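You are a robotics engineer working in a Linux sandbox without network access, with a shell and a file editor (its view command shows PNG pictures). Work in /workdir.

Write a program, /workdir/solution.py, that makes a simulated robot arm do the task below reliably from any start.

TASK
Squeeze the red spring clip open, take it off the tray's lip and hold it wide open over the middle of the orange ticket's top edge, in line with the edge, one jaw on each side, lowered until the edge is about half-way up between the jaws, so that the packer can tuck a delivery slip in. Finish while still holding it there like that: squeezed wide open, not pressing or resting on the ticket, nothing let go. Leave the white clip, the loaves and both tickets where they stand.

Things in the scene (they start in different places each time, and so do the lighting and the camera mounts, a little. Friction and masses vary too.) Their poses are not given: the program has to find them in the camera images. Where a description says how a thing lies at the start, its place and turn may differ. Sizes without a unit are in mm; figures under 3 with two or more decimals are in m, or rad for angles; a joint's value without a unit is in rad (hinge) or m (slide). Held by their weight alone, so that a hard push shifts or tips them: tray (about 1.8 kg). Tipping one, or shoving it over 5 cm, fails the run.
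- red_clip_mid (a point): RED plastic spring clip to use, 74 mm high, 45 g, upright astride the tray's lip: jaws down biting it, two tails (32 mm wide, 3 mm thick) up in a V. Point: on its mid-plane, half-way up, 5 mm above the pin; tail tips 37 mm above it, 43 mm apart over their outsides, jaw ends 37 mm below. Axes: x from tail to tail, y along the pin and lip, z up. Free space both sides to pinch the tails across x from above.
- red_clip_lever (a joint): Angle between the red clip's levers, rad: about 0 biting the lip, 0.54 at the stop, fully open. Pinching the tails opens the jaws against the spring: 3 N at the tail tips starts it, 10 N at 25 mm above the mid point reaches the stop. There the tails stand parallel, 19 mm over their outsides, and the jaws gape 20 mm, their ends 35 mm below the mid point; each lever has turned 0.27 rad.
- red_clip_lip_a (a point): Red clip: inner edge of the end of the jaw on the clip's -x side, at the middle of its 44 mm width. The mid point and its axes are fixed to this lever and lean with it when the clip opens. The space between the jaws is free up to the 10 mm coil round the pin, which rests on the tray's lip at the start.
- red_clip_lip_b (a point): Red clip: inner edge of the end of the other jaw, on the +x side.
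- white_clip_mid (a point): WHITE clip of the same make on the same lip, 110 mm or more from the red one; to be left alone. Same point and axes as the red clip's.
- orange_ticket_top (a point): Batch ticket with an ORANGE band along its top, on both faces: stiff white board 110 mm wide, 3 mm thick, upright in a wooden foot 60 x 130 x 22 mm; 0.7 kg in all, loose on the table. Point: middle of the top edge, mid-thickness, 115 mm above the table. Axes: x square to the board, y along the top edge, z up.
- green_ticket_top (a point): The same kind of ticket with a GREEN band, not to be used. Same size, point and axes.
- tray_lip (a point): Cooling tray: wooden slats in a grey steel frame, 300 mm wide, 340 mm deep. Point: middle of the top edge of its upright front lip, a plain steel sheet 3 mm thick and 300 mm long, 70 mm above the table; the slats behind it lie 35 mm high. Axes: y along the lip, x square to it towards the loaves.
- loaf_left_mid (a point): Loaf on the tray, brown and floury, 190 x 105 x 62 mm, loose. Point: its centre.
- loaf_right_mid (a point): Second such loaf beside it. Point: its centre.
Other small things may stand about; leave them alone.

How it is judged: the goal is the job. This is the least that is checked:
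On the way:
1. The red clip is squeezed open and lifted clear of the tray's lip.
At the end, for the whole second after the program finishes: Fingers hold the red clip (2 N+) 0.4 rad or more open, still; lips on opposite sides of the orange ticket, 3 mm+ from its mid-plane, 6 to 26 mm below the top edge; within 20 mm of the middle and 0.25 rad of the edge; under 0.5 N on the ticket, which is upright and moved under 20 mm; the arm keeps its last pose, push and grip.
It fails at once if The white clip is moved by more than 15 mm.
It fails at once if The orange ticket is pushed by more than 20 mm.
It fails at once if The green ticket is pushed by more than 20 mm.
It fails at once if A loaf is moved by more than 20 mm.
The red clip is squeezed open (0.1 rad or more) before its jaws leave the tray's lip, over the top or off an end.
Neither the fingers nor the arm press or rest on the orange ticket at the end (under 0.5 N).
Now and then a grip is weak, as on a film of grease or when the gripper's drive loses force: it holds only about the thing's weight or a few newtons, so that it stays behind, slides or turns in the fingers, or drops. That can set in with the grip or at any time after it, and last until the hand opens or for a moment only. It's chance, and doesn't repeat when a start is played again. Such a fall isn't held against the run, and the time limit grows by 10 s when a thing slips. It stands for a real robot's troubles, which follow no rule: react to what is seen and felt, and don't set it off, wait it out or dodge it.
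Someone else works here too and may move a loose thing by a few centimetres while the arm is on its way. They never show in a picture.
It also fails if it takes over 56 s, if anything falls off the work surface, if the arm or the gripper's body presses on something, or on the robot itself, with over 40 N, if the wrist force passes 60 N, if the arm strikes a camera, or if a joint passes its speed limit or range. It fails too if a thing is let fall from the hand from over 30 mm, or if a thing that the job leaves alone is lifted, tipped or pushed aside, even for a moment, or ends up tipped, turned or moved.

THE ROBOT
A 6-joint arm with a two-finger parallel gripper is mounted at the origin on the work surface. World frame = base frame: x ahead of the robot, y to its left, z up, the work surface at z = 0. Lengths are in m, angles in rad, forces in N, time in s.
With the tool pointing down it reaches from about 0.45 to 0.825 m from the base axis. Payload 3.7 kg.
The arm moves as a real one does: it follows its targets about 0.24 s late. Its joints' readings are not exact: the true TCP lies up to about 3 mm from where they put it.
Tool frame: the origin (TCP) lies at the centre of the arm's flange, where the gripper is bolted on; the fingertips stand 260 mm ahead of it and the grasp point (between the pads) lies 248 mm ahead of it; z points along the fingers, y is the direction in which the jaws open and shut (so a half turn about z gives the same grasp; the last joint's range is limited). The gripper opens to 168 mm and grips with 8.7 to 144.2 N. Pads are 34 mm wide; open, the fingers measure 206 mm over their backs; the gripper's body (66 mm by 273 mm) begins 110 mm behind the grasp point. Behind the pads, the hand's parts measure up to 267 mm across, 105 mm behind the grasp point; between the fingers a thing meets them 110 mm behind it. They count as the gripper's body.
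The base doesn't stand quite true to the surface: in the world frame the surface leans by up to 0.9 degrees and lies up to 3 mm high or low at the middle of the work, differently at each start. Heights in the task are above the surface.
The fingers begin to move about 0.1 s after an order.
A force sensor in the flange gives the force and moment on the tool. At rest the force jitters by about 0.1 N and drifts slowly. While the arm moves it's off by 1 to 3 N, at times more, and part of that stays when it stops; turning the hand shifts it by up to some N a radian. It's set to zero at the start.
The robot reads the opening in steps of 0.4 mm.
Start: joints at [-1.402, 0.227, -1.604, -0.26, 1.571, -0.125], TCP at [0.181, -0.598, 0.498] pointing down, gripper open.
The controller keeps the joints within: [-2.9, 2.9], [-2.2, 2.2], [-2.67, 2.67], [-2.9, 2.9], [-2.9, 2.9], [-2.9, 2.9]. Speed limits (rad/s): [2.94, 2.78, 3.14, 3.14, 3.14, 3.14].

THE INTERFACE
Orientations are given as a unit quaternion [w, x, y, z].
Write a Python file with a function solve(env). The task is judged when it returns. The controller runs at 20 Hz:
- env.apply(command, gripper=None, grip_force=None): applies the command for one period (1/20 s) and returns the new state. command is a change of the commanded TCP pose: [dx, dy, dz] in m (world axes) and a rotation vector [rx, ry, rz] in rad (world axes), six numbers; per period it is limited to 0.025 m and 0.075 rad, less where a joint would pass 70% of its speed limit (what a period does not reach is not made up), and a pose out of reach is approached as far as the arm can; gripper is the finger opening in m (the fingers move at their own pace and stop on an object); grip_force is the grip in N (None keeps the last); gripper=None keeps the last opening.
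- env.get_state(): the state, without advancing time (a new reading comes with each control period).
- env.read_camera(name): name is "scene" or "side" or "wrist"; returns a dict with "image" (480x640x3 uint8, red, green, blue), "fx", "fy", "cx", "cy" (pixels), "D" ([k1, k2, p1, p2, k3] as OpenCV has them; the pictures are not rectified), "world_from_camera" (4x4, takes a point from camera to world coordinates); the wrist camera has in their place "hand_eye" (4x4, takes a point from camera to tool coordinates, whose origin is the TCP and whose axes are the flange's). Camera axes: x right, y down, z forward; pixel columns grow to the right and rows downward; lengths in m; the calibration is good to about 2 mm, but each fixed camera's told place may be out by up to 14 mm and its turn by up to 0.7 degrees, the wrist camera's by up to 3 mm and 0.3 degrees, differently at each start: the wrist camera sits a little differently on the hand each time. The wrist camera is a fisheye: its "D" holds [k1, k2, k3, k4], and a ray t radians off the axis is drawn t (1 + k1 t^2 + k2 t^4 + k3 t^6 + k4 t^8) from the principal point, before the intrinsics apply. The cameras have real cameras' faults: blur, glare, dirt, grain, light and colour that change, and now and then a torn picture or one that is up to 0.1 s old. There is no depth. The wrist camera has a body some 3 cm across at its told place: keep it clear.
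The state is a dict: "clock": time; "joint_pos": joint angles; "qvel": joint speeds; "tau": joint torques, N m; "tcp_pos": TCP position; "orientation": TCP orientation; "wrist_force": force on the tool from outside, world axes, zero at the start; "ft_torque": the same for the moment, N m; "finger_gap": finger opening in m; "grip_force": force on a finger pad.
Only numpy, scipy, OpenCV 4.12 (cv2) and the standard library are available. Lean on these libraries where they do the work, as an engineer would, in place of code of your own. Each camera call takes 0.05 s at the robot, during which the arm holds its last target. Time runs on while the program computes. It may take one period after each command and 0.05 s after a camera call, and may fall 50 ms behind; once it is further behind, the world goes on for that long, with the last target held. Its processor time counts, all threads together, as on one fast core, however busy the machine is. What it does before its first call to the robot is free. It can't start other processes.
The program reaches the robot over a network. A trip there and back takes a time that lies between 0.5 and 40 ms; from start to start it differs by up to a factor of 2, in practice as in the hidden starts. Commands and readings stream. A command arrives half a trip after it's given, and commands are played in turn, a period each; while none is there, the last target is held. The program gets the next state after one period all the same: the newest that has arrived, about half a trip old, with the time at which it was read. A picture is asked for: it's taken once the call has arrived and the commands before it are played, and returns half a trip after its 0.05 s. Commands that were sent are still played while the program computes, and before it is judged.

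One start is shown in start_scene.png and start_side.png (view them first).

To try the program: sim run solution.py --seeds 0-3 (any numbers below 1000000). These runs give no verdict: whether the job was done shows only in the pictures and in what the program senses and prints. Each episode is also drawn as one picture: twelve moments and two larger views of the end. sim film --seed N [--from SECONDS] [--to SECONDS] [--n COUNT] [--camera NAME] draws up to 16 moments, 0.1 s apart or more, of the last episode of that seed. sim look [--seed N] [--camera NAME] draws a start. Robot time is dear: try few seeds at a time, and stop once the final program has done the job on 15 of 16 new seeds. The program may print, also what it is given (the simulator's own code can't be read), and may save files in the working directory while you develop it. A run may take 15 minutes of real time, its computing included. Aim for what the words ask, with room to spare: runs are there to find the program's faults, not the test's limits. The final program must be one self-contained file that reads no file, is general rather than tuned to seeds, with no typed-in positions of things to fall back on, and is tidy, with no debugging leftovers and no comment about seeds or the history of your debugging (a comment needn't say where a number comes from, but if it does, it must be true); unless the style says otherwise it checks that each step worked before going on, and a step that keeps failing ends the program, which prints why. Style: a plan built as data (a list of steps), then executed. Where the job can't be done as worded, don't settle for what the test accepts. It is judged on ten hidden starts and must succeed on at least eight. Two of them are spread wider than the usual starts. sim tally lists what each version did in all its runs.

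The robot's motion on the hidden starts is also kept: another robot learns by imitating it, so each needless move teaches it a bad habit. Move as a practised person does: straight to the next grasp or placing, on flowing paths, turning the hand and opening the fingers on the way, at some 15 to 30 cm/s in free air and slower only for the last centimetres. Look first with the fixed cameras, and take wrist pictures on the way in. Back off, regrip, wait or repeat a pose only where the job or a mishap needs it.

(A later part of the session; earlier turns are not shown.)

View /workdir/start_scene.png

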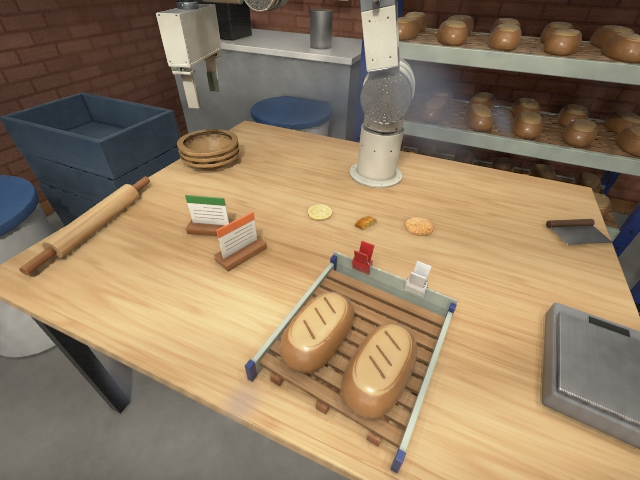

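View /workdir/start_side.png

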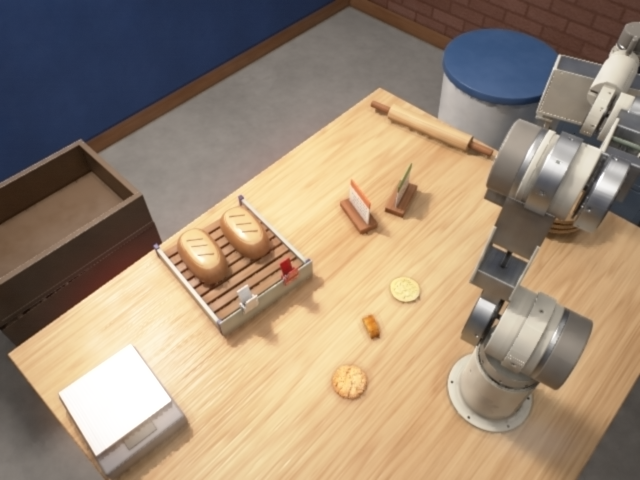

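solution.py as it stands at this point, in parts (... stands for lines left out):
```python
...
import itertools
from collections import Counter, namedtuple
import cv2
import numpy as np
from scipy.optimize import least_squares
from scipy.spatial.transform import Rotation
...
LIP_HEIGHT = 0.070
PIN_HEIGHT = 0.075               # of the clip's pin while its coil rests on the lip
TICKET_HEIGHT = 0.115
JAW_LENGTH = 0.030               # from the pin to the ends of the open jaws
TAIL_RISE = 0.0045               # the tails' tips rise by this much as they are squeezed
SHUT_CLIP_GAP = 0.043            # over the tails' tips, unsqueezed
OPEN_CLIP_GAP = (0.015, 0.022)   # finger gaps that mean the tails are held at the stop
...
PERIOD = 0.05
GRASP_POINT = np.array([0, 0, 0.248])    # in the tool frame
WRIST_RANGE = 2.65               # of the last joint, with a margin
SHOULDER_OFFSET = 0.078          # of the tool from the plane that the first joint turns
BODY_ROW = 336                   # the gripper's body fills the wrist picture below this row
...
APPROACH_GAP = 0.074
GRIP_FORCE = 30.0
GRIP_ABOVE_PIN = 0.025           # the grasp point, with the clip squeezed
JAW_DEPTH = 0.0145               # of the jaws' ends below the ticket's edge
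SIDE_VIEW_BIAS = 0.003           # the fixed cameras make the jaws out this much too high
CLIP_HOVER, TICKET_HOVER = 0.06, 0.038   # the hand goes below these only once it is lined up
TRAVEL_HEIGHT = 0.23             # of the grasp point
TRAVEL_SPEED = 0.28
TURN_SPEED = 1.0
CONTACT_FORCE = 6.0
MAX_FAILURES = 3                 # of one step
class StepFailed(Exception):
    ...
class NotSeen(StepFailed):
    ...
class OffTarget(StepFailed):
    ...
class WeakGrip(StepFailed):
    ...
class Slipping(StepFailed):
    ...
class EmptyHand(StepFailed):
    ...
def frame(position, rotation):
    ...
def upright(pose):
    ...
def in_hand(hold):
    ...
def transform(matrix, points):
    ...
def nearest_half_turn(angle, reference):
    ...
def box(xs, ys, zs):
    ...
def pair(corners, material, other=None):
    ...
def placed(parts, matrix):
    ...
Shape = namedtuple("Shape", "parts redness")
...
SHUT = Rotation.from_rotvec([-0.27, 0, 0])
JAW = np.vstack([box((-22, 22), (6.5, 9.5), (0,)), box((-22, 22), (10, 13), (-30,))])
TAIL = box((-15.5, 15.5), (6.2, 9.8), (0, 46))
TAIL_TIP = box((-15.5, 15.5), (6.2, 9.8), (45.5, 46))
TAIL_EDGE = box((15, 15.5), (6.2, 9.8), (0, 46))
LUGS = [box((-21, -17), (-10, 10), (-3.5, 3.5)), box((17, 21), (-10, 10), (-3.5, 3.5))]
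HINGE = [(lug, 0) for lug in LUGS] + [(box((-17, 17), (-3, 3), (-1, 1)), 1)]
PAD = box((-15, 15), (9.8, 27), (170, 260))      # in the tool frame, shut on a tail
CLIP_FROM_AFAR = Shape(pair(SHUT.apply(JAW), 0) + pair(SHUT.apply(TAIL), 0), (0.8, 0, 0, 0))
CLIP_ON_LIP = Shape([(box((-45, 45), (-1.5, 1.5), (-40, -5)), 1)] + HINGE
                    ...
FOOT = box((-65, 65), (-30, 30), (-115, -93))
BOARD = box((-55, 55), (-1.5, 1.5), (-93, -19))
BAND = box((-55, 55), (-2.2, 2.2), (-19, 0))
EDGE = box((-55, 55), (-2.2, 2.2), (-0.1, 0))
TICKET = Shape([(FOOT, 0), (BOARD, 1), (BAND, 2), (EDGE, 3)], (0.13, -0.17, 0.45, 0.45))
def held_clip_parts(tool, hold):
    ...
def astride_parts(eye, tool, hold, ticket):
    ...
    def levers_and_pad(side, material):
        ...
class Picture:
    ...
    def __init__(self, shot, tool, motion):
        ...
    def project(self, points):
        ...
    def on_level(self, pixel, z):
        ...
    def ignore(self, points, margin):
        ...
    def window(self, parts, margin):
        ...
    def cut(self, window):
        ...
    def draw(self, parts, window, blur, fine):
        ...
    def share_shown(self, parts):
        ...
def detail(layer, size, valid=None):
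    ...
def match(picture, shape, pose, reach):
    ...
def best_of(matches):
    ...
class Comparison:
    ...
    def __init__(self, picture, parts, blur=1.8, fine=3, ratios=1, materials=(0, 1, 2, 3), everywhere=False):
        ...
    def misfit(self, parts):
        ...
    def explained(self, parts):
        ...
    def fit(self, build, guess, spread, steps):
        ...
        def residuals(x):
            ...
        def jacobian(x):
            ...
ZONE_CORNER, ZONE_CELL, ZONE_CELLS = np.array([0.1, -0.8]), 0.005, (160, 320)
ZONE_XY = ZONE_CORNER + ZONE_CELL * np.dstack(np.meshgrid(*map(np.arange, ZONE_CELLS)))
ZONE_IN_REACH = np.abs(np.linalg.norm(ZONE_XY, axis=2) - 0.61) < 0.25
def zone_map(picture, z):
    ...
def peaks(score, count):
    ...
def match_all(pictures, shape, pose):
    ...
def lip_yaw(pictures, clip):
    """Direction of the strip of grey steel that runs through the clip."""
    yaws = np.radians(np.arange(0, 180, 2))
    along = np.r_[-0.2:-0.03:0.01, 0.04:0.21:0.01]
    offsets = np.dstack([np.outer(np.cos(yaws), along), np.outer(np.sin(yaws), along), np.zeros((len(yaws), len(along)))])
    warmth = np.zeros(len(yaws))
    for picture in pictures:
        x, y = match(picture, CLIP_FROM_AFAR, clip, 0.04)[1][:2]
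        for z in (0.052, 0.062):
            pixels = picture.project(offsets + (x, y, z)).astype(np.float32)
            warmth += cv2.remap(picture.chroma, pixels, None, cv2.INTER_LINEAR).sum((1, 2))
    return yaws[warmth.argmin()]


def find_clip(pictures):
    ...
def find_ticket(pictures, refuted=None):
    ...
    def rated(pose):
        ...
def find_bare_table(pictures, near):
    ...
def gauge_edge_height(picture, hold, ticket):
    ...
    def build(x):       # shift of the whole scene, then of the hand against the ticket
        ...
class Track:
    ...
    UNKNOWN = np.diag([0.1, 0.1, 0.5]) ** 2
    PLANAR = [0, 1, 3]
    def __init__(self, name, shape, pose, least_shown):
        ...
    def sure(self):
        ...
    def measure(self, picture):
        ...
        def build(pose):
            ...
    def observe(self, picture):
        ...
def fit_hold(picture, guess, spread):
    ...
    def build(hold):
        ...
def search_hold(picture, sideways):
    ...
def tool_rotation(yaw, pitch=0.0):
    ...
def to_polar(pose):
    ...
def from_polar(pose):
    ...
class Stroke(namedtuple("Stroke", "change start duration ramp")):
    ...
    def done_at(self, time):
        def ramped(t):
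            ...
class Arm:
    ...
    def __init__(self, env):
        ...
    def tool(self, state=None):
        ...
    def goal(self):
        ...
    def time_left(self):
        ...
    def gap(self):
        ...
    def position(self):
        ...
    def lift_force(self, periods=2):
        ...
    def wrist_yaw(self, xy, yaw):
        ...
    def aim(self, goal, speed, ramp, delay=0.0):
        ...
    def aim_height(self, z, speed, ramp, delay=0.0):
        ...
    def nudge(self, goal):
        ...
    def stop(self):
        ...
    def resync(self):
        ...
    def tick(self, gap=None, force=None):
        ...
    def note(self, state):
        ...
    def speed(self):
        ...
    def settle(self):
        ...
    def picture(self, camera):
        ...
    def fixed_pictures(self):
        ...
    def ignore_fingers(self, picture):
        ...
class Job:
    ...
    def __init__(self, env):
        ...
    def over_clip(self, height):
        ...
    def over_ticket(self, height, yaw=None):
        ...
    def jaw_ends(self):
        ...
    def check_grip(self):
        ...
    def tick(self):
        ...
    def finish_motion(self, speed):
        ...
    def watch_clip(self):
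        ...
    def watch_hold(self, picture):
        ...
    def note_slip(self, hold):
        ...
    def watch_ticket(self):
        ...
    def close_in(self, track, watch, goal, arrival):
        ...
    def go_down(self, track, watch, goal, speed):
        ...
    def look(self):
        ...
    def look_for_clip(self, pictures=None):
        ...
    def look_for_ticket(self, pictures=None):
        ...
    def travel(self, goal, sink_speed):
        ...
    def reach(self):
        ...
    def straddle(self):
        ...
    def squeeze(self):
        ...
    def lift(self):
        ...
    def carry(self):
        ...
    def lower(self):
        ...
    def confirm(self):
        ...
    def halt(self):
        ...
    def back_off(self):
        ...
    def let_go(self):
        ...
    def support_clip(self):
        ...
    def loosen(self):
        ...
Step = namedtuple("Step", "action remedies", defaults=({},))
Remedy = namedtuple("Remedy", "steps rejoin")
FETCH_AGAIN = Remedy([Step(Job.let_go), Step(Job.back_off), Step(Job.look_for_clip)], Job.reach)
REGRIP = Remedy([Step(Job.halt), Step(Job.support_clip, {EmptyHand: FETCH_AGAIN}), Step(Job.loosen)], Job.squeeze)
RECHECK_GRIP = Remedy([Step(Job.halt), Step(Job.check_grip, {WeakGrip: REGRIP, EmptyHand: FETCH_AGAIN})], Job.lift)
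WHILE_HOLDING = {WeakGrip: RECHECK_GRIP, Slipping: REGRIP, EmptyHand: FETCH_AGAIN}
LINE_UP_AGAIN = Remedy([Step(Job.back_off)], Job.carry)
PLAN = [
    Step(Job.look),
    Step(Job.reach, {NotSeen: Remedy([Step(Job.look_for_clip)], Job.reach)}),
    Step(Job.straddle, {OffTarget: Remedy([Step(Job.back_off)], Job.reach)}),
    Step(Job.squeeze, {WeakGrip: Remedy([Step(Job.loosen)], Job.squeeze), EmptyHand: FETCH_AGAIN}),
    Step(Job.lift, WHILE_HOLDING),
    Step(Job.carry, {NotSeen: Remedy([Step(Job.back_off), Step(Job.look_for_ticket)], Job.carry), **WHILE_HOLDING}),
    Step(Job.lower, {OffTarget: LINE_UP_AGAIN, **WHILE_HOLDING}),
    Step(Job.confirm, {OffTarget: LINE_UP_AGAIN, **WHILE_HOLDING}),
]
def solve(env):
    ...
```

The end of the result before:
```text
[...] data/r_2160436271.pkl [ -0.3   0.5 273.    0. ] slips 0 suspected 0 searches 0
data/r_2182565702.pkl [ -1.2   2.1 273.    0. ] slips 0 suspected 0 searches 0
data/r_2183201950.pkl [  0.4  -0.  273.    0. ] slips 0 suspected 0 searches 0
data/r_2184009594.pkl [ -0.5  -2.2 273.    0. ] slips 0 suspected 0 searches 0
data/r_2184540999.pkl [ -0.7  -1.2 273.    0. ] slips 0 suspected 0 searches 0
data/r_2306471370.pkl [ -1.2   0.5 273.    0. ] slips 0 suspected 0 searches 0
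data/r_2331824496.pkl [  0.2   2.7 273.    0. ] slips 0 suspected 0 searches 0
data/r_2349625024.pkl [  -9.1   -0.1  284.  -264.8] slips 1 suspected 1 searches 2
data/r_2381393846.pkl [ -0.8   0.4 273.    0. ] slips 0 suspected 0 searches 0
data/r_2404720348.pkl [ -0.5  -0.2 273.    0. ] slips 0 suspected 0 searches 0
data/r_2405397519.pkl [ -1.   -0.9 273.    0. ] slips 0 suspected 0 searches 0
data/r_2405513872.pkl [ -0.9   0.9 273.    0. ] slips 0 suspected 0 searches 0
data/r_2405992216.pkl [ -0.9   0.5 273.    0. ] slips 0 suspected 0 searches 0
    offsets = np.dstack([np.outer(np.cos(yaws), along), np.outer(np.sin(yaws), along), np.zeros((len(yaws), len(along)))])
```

```bash
cd /workdir; python3 - <<'E'
s=open('solution.py').read()
s=s.replace("    offsets = np.dstack([np.outer(np.cos(yaws), along), np.outer(np.sin(yaws), along), np.zeros((len(yaws), len(along)))])","    offsets = np.dstack([np.outer(axis, along) for axis in (np.cos(yaws), np.sin(yaws), np.zeros_like(yaws))])")
open('solution.py','w').write(s)
E
wc -l solution.py; sed -n '/^# -* the arm/,$p' solution.py
```

```text
983 solution.py
# ------------------------------------------------------------------ the arm

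def tool_rotation(yaw, pitch=0.0):
    """The hand pointing down, its x axis at `yaw`, tilted about the line in which the fingers shut."""
    return Rotation.from_euler("ZXY", [yaw, np.pi, pitch])


def to_polar(pose):
    return np.r_[np.hypot(*pose[:2]), np.arctan2(pose[1], pose[0]), pose[2:]]


def from_polar(pose):
    return np.r_[pose[0] * np.cos(pose[1]), pose[0] * np.sin(pose[1]), pose[2:]]


class Stroke(namedtuple("Stroke", "change start duration ramp")):
    """A change of pose at a steady speed, with smooth ramps at both ends."""

    def done_at(self, time):
        def ramped(t):
            u = np.clip(t / self.ramp, 0, 1)
            return self.ramp * (u ** 3 - u ** 4 / 2) + max(t - self.ramp, 0)

        steady = self.duration - self.ramp
        return self.change * (ramped(time - self.start) - ramped(time - self.start - steady)) / steady


class Arm:
    """Moves the grasp point's pose (x, y, z, yaw, pitch) by overlapping strokes.

    Strokes run in polar coordinates about the base, which keeps long moves within reach.
    """

    def __init__(self, env):
        self.env = env
        self.state = env.get_state()
        self.history = [self.state]
        self.sent = self.tool()
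        heading = self.sent[:3, 0]
        self.origin = to_polar(np.r_[transform(self.sent, GRASP_POINT), np.arctan2(heading[1], heading[0]), 0])
        self.strokes = []
        self.time = 0.0          # along the strokes; it catches up with the clock after a picture
        self.behind = 0.0

    def tool(self, state=None):
        state = state or self.state
        return frame(state["tcp_pos"], Rotation.from_quat(state["orientation"], scalar_first=True))

    @property
    def goal(self):
        return from_polar(self.origin + sum(stroke.change for stroke in self.strokes))

    @property
    def time_left(self):
        return max([stroke.start + stroke.duration - self.time for stroke in self.strokes] + [0.0])

    @property
    def gap(self):
        return self.state["finger_gap"]

    @property
    def position(self):
        """Where the grasp point is."""
        return transform(self.tool(), GRASP_POINT)

    def lift_force(self, periods=2):
        return np.mean([state["wrist_force"][2] for state in self.history[-periods:]])

    def wrist_yaw(self, xy, yaw):
        """The half turn of `yaw` nearest to the hand's that the last joint can reach at `xy`."""
        yaw = nearest_half_turn(yaw, self.goal[3])
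        joint = np.arctan2(xy[1], xy[0]) - np.arcsin(SHOULDER_OFFSET / np.hypot(*xy)) - yaw
        return yaw + np.pi * np.sign(joint) * (abs(joint) > WRIST_RANGE)

    def aim(self, goal, speed, ramp, delay=0.0):
        """Add the stroke that makes the motion end at `goal`; returns when it will end, from now."""
        present = to_polar(self.goal)
        change = to_polar(goal) - present
        length = np.linalg.norm(change[:3] * (1, present[0] + change[0] / 2, 1))
        duration = ramp + max(length / speed, np.abs(change[3:]).max() / TURN_SPEED, ramp)
        self.strokes.append(Stroke(change, self.time + delay, duration, ramp))
        return delay + duration

    def aim_height(self, z, speed, ramp, delay=0.0):
        return self.aim(np.r_[self.goal[:2], z, self.goal[3:]], speed, ramp, delay)

    def nudge(self, goal):
        """Bend the motion under way towards a better goal, without making it last longer than need be."""
        if np.linalg.norm((goal - self.goal) * (1, 1, 1, 0.05, 0.05)) > 0.0005:
            self.aim(goal, 0.12, 0.15)

    def stop(self):
        """Drop what is left of the strokes."""
        self.origin = self.origin + sum(stroke.done_at(self.time) for stroke in self.strokes)
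        self.strokes = []

    def resync(self):
        """With the arm at rest, take up any commands that it could not follow."""
        missed = self.tool()[:3, 3] - self.sent[:3, 3]
        self.sent[:3, 3] += missed
        self.origin = to_polar(self.goal + np.r_[missed, 0, 0])
        self.strokes = []

    def tick(self, gap=None, force=None):
        """One control period."""
        catch_up = min(self.behind, 0.4 * PERIOD)
        self.time, self.behind = self.time + PERIOD + catch_up, self.behind - catch_up
        pose = from_polar(self.origin + sum(stroke.done_at(self.time) for stroke in self.strokes))
        if not self.time_left:
            self.stop()
            self.behind = 0.0
        rotation = tool_rotation(*pose[3:])
        move = pose[:3] - rotation.apply(GRASP_POINT) - self.sent[:3, 3]
        turn = (rotation * Rotation.from_matrix(self.sent[:3, :3]).inv()).as_rotvec()
        share = 1 / max(1.0, np.linalg.norm(move) / 0.024, np.linalg.norm(turn) / 0.072)
        self.sent = frame(self.sent[:3, 3] + share * move,
                          Rotation.from_rotvec(share * turn) * Rotation.from_matrix(self.sent[:3, :3]))
        self.note(self.env.apply(share * np.r_[move, turn], gap, force))

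    def note(self, state):
        self.state = state
        self.history = self.history[-20:] + [state]

    def speed(self):
        """Of the grasp point, over the last two periods."""
        before = self.history[-3:][0]
        moved = np.linalg.norm(self.position - transform(self.tool(before), GRASP_POINT))
        return moved / max(self.state["clock"] - before["clock"], PERIOD)

    def settle(self):
        """Run the strokes out and let the arm come nearly to rest."""
        while self.time_left:
            self.tick()
        for waited in range(20):
            self.tick()
            if waited >= 3 and self.speed() < 0.02:
                return

    def picture(self, camera):
        before = self.state
        shot = self.env.read_camera(camera)
        self.note(self.env.get_state())
        span = max(self.state["clock"] - before["clock"], PERIOD)
        self.behind = min(self.behind + span, 0.15)
        first, last = self.tool(before), self.tool()
        velocity = (last[:3, 3] - first[:3, 3]) / span
        spin = Rotation.from_matrix(last[:3, :3] @ first[:3, :3].T).as_rotvec() / span
        # The picture is about a period older than the state that follows it.
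        tool = frame(last[:3, 3] - PERIOD * velocity,
                     Rotation.from_rotvec(-PERIOD * spin) * Rotation.from_matrix(last[:3, :3]))
        picture = Picture(shot, tool, (velocity, spin))
        if camera == "wrist":
            picture.valid[BODY_ROW:] = 0
        return picture

    def fixed_pictures(self):
        return [self.picture("scene"), self.picture("side")]

    def ignore_fingers(self, picture):
        half = 500 * self.gap
        finger = np.vstack([box((-17, 17), (half, half + 19), (260,)), box((-22, 22), (half, half + 42), (150,))])
        for corners, _ in pair(finger, 0):
            picture.ignore(transform(picture.tool, corners), 6)


# ------------------------------------------------------------------ the steps

class Job:
    """What is known so far, and the steps of the plan. A step that does not work raises StepFailed."""

    def __init__(self, env):
        self.arm = Arm(env)
        self.first_pictures = None           # from the fixed cameras, with the arm out of the way
        self.clip = self.ticket = None       # Tracks
        self.hold = None                     # the held clip's pin in the tool frame, and its pitch
        self.hold_seen = False               # by the wrist camera, since the squeeze
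        self.slip_suspected, self.slips = False, 0
        self.seated_height = None            # the clip's apparent height when it sat right down on the lip
        self.edge_heights = []               # of the ticket, gauged against the held clip
        self.side_cameras = itertools.cycle(("scene", "side"))
        self.free_force = None               # the wrist's reading in free air, while going down

    # Where the hand must go

    def over_clip(self, height):
        """The hand's pose at `height` above the grasp."""
        x, y, z, yaw = self.clip.pose
        return np.r_[x, y, z + GRIP_ABOVE_PIN - TAIL_RISE + height, nearest_half_turn(yaw, self.arm.goal[3]), 0]

    def over_ticket(self, height, yaw=None):
        """The hand's pose that puts the jaws `height` above their place astride the ticket."""
        yaw = nearest_half_turn(self.ticket.pose[3], self.arm.goal[3]) if yaw is None else yaw
        pitch = -self.hold[3]
        pin = self.ticket.pose[:3] + (0, 0, JAW_LENGTH - JAW_DEPTH + height)
        return np.r_[pin - tool_rotation(yaw, pitch).apply(self.hold[:3] - GRASP_POINT), yaw, pitch]

    def jaw_ends(self):
        return transform(self.arm.tool() @ in_hand(self.hold), np.r_[0, 0, -JAW_LENGTH])

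    # Sensing on the way

    def check_grip(self):
        gap = self.arm.gap
        if gap < OPEN_CLIP_GAP[0]:
            raise EmptyHand("the clip is not between the fingers")
        if gap > OPEN_CLIP_GAP[1]:
            raise WeakGrip(f"the clip is not wide open: the fingers are {1000 * gap:.0f} mm apart")

    def tick(self):
        """One control period, minding the grip and the wrist force."""
        self.arm.tick()
        if self.hold is not None:
            self.check_grip()
        if self.free_force is not None and self.arm.lift_force() - self.free_force > CONTACT_FORCE:
            raise OffTarget("the hand met something on the way down")

    def finish_motion(self, speed):
        """Run the strokes out, until the arm is slower than `speed`."""
        while self.arm.time_left:
            self.tick()
        for _ in range(30):
            if self.arm.speed() < speed:
                return
            self.tick()

    def watch_clip(self):
        picture = self.arm.picture("wrist")
        self.arm.ignore_fingers(picture)
        self.tick()
        self.clip.observe(picture)
        if self.seated_height is not None and self.clip.heights:     # left behind, it may bite higher up
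            self.clip.pose[2] = PIN_HEIGHT + np.clip(np.median(self.clip.heights) - self.seated_height, 0, 0.025)
        self.tick()

    def watch_hold(self, picture):
        """Follow the clip in the fingers. Its depth and pitch show poorly, so only a clear slip changes them."""
        explained, hold = fit_hold(picture, self.hold, spread=np.r_[0.003, 0.003, 0.0001, 0.001])
        if explained < 0.55 or abs(hold[0] - self.hold[0]) > 0.003:
            self.tick()
            guess = search_hold(picture, hold[1])
            self.tick()
            better, slipped = fit_hold(picture, guess, spread=np.r_[0.008, 0.003, 0.01, 0.2])
            along, _, depth, pitch = np.abs(slipped - self.hold)
            if better > max(0.5, explained + 0.05) and (along > 0.005 or depth > 0.007 or pitch > 0.12):
                self.note_slip(slipped)
                return
        self.slip_suspected = False
        if explained > 0.4:
            self.hold[:2] += (0.5 if self.hold_seen else 1.0) * (hold[:2] - self.hold[:2])
            self.hold_seen = True

    def note_slip(self, hold):
        """Allow for a first slip, once a second picture bears it out; a second slip needs a new grip."""
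        self.slip_suspected = not self.slip_suspected
        if not self.slip_suspected:
            self.hold, self.slips = hold, self.slips + 1
            self.edge_heights = [self.ticket.pose[2]]
            if self.slips > 1:
                raise Slipping("the clip keeps sliding in the fingers")

    def watch_ticket(self):
        picture = self.arm.picture("wrist")
        self.watch_hold(picture)
        self.tick()
        self.arm.ignore_fingers(picture)
        levers = placed(pair(JAW, 0) + pair(TAIL, 0), picture.tool @ in_hand(self.hold))
        picture.ignore(np.vstack([corners for corners, _ in levers]), 5)
        self.ticket.observe(picture)
        self.tick()
        if self.ticket.sure and np.linalg.norm(self.jaw_ends()[:2] - self.ticket.pose[:2]) < 0.006:
            height = gauge_edge_height(self.arm.picture(next(self.side_cameras)), self.hold, self.ticket.pose)
            if height is not None:
                self.edge_heights = self.edge_heights[-4:] + [height]
                self.ticket.pose[2] = np.median(self.edge_heights)
            self.tick()

    def close_in(self, track, watch, goal, arrival):
        """Follow a thing with the wrist camera until the hand is lined up above it."""
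        arm = self.arm
        arrival += arm.time
        while arm.time < arrival - 0.5:
            self.tick()
        track.agreeing = track.misses = 0
        while arm.time < arrival + 3.0 and track.misses < 6:
            watch()
            offset = goal() - arm.goal
            arm.nudge(goal())
            if track.sure and arm.time > arrival and np.linalg.norm(offset[:2]) < 0.004 and arm.time_left < 0.45:
                return
        raise NotSeen(f"the wrist camera does not find the {track.name} below the hand")

    def go_down(self, track, watch, goal, speed):
        """Go down to `goal()`, correcting it while there is time."""
        arm = self.arm
        self.free_force = arm.lift_force(8)
        end = arm.time + arm.aim(goal(), speed, 0.35)
        while arm.time < end - 0.3:
            watch()
            if np.linalg.norm((goal() - arm.goal)[:2]) > 0.007:
                raise OffTarget(f"the {track.name} has moved")
            arm.nudge(goal())

    # The job's steps

    def look(self):
        self.first_pictures = self.arm.fixed_pictures()
        self.look_for_ticket(self.first_pictures)
        self.look_for_clip(self.first_pictures)

    def look_for_clip(self, pictures=None):
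        score, pose = find_clip(pictures or self.arm.fixed_pictures())
        if score < 0.4 or (self.clip and np.linalg.norm(pose[:2] - self.clip.pose[:2]) > 0.1):
            raise NotSeen("the fixed cameras do not show the red clip on the tray's lip")
        self.clip = Track("red clip", CLIP_ON_LIP, pose, least_shown=0.7)

    def look_for_ticket(self, pictures=None):
        refuted = self.ticket.pose if self.ticket and self.ticket.misses else None
        score, pose = find_ticket(pictures or self.arm.fixed_pictures(), refuted)
        if score < 0.45:
            raise NotSeen("the fixed cameras do not show the orange ticket")
        self.ticket = Track("orange ticket", TICKET, pose, least_shown=0.2)

    def travel(self, goal, sink_speed):
        """Swing over to `goal`, rounding the corner into the descent; returns the time to be above it."""
        arm = self.arm
        arrival = arm.aim(np.r_[goal[:2], arm.goal[2], goal[3:]], TRAVEL_SPEED, 0.55)
        arm.aim(goal, sink_speed, 0.4, delay=arrival - 0.45)
        return arrival

    def reach(self):
        goal = self.over_clip(CLIP_HOVER)
        goal[3] = self.arm.wrist_yaw(goal[:2], goal[3])
        arrival = self.travel(goal, 0.12)
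        self.arm.tick(APPROACH_GAP, GRIP_FORCE)
        self.close_in(self.clip, self.watch_clip, lambda: self.over_clip(CLIP_HOVER), arrival)

    def straddle(self):
        self.go_down(self.clip, self.watch_clip, lambda: self.over_clip(0), 0.09)
        self.finish_motion(0.03)
        if self.seated_height is None:
            self.seated_height = np.median(self.clip.heights)

    def squeeze(self):
        """Close gently, rising with the tails so that the clip is not pressed down."""
        arm = self.arm
        self.hold = None
        arm.aim_height(arm.goal[2] + TAIL_RISE, 0.025, 0.17)
        for gap in np.r_[np.full(3, min(arm.gap, 0.049)), 0.045:0.012:-0.004]:
            arm.tick(gap, GRIP_FORCE)
        for _ in range(10):
            arm.tick(0.0)
            if arm.state["grip_force"] > 0.7 * GRIP_FORCE:
                break
        if arm.gap > OPEN_CLIP_GAP[1]:       # the tails did not rise after all
            arm.aim_height(arm.goal[2] - TAIL_RISE, 0.025, 0.17)
        self.check_grip()
        self.hold = np.r_[GRASP_POINT + (0, 0, GRIP_ABOVE_PIN), 0]
        self.hold_seen, self.slip_suspected, self.slips = False, False, 0
        self.edge_heights = [self.ticket.pose[2]]

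    def lift(self):
        """Straight up; the swing may begin once the jaws are clear of the lip."""
        arm = self.arm
        arm.aim_height(TRAVEL_HEIGHT, 0.2, 0.4)
        self.tick()
        self.watch_hold(arm.picture("wrist"))
        while arm.time_left > 0.6:
            self.tick()

    def carry(self):
        yaw = self.arm.wrist_yaw(self.ticket.pose[:2], self.ticket.pose[3])
        arrival = self.travel(self.over_ticket(TICKET_HOVER, yaw), 0.08)
        self.close_in(self.ticket, self.watch_ticket, lambda: self.over_ticket(TICKET_HOVER), arrival)

    def lower(self):
        self.go_down(self.ticket, self.watch_ticket, lambda: self.over_ticket(0), 0.05)
        self.finish_motion(0.006)

    def confirm(self):
        """Look once more with the arm at rest, and correct what is worth correcting."""
        arm = self.arm
        for _ in range(5):
            self.watch_ticket()
            goal = self.over_ticket(0)
            error = tool_rotation(goal[3]).inv().apply(goal[:3] - arm.position)
            if not self.ticket.sure or self.slip_suspected:
                continue
            if np.all(np.abs(error) < (0.006, 0.002, 0.003)):
                return
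            if abs(error[1]) > 0.007:
                break
            arm.resync()
            arm.aim(goal, 0.03, 0.2)
            self.finish_motion(0.006)
        raise OffTarget("the clip does not hang squarely astride the ticket's edge")

    # Steps that put a mishap right

    def halt(self):
        self.arm.stop()
        self.arm.settle()

    def back_off(self):
        """Straight up, clear of everything on the table."""
        arm = self.arm
        arm.stop()
        arm.aim_height(TRAVEL_HEIGHT, 0.25, 0.15)
        arm.settle()

    def let_go(self):
        self.hold = None
        self.arm.stop()
        self.arm.tick(APPROACH_GAP)
        self.arm.settle()

    def support_clip(self):
        """Unless the clip is astride the lip or the ticket, stand it on a bare patch of the table."""
        arm, jaws = self.arm, self.jaw_ends()
        for track, top in ((self.clip, LIP_HEIGHT), (self.ticket, self.ticket.pose[2])):
            if np.linalg.norm(jaws[:2] - track.pose[:2]) < 0.015 and jaws[2] < top - 0.006:
                return
        if jaws[2] > 0.02:
            spot = find_bare_table(self.first_pictures, jaws[:2])
            arm.aim_height(max(arm.goal[2], TRAVEL_HEIGHT), 0.15, 0.4)
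            arm.settle()
            arrival = arm.aim(np.r_[spot, arm.goal[2], arm.wrist_yaw(spot, arm.goal[3]), 0], 0.2, 0.55)
            arm.aim_height(0.11, 0.15, 0.5, delay=arrival - 0.2)
            arm.settle()
        free = arm.lift_force(4)
        arm.aim_height(JAW_LENGTH + GRIP_ABOVE_PIN - TAIL_RISE - 0.003, 0.04, 0.3)
        while arm.time_left or arm.speed() > 0.01:
            arm.tick()
            if arm.gap < OPEN_CLIP_GAP[0]:
                raise EmptyHand("the clip fell on the way to the table")
            if arm.lift_force() - free > CONTACT_FORCE:
                height = arm.position[2]
                arm.stop()
                arm.aim_height(height, 0.3, PERIOD)
                break
        arm.settle()

    def loosen(self):
        """Open just clear of the tails, so that the fingers keep the clip from toppling."""
        self.hold = None
        for _ in range(8):
            self.arm.tick(SHUT_CLIP_GAP + 0.008)


# ------------------------------------------------------------------ the plan

# A step's remedies say, for each way it can fail, which steps to run and where to rejoin the plan.
# A step that fails in a way for which it has no remedy is tried again.
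Step = namedtuple("Step", "action remedies", defaults=({},))
Remedy = namedtuple("Remedy", "steps rejoin")

FETCH_AGAIN = Remedy([Step(Job.let_go), Step(Job.back_off), Step(Job.look_for_clip)], Job.reach)
REGRIP = Remedy([Step(Job.halt), Step(Job.support_clip, {EmptyHand: FETCH_AGAIN}), Step(Job.loosen)], Job.squeeze)
RECHECK_GRIP = Remedy([Step(Job.halt), Step(Job.check_grip, {WeakGrip: REGRIP, EmptyHand: FETCH_AGAIN})], Job.lift)
WHILE_HOLDING = {WeakGrip: RECHECK_GRIP, Slipping: REGRIP, EmptyHand: FETCH_AGAIN}
LINE_UP_AGAIN = Remedy([Step(Job.back_off)], Job.carry)

PLAN = [
    Step(Job.look),
    Step(Job.reach, {NotSeen: Remedy([Step(Job.look_for_clip)], Job.reach)}),
    Step(Job.straddle, {OffTarget: Remedy([Step(Job.back_off)], Job.reach)}),
    Step(Job.squeeze, {WeakGrip: Remedy([Step(Job.loosen)], Job.squeeze), EmptyHand: FETCH_AGAIN}),
    Step(Job.lift, WHILE_HOLDING),
    Step(Job.carry, {NotSeen: Remedy([Step(Job.back_off), Step(Job.look_for_ticket)], Job.carry), **WHILE_HOLDING}),
    Step(Job.lower, {OffTarget: LINE_UP_AGAIN, **WHILE_HOLDING}),
    Step(Job.confirm, {OffTarget: LINE_UP_AGAIN, **WHILE_HOLDING}),
]


def solve(env):
    job, queue, failures = Job(env), list(PLAN), Counter()
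    while queue:
        step = queue.pop(0)
        name = step.action.__name__
        job.free_force = None
        try:
            step.action(job)
        except StepFailed as failure:
            failures[name] += 1
            print(f"{name} failed: {failure}")
            if failures[name] >= MAX_FAILURES:
                job.halt()
                print(f"Giving up: {name} has failed {MAX_FAILURES} times.")
                return
            remedy = step.remedies.get(type(failure))
            if remedy is None:
                queue.insert(0, step)
            else:
                queue = remedy.steps + PLAN[[s.action for s in PLAN].index(remedy.rejoin):]
    depth = job.ticket.pose[2] - job.jaw_ends()[2]
    print(f"Holding the red clip wide open astride the orange ticket, its jaws {1000 * depth:.0f} mm below the edge.")
```

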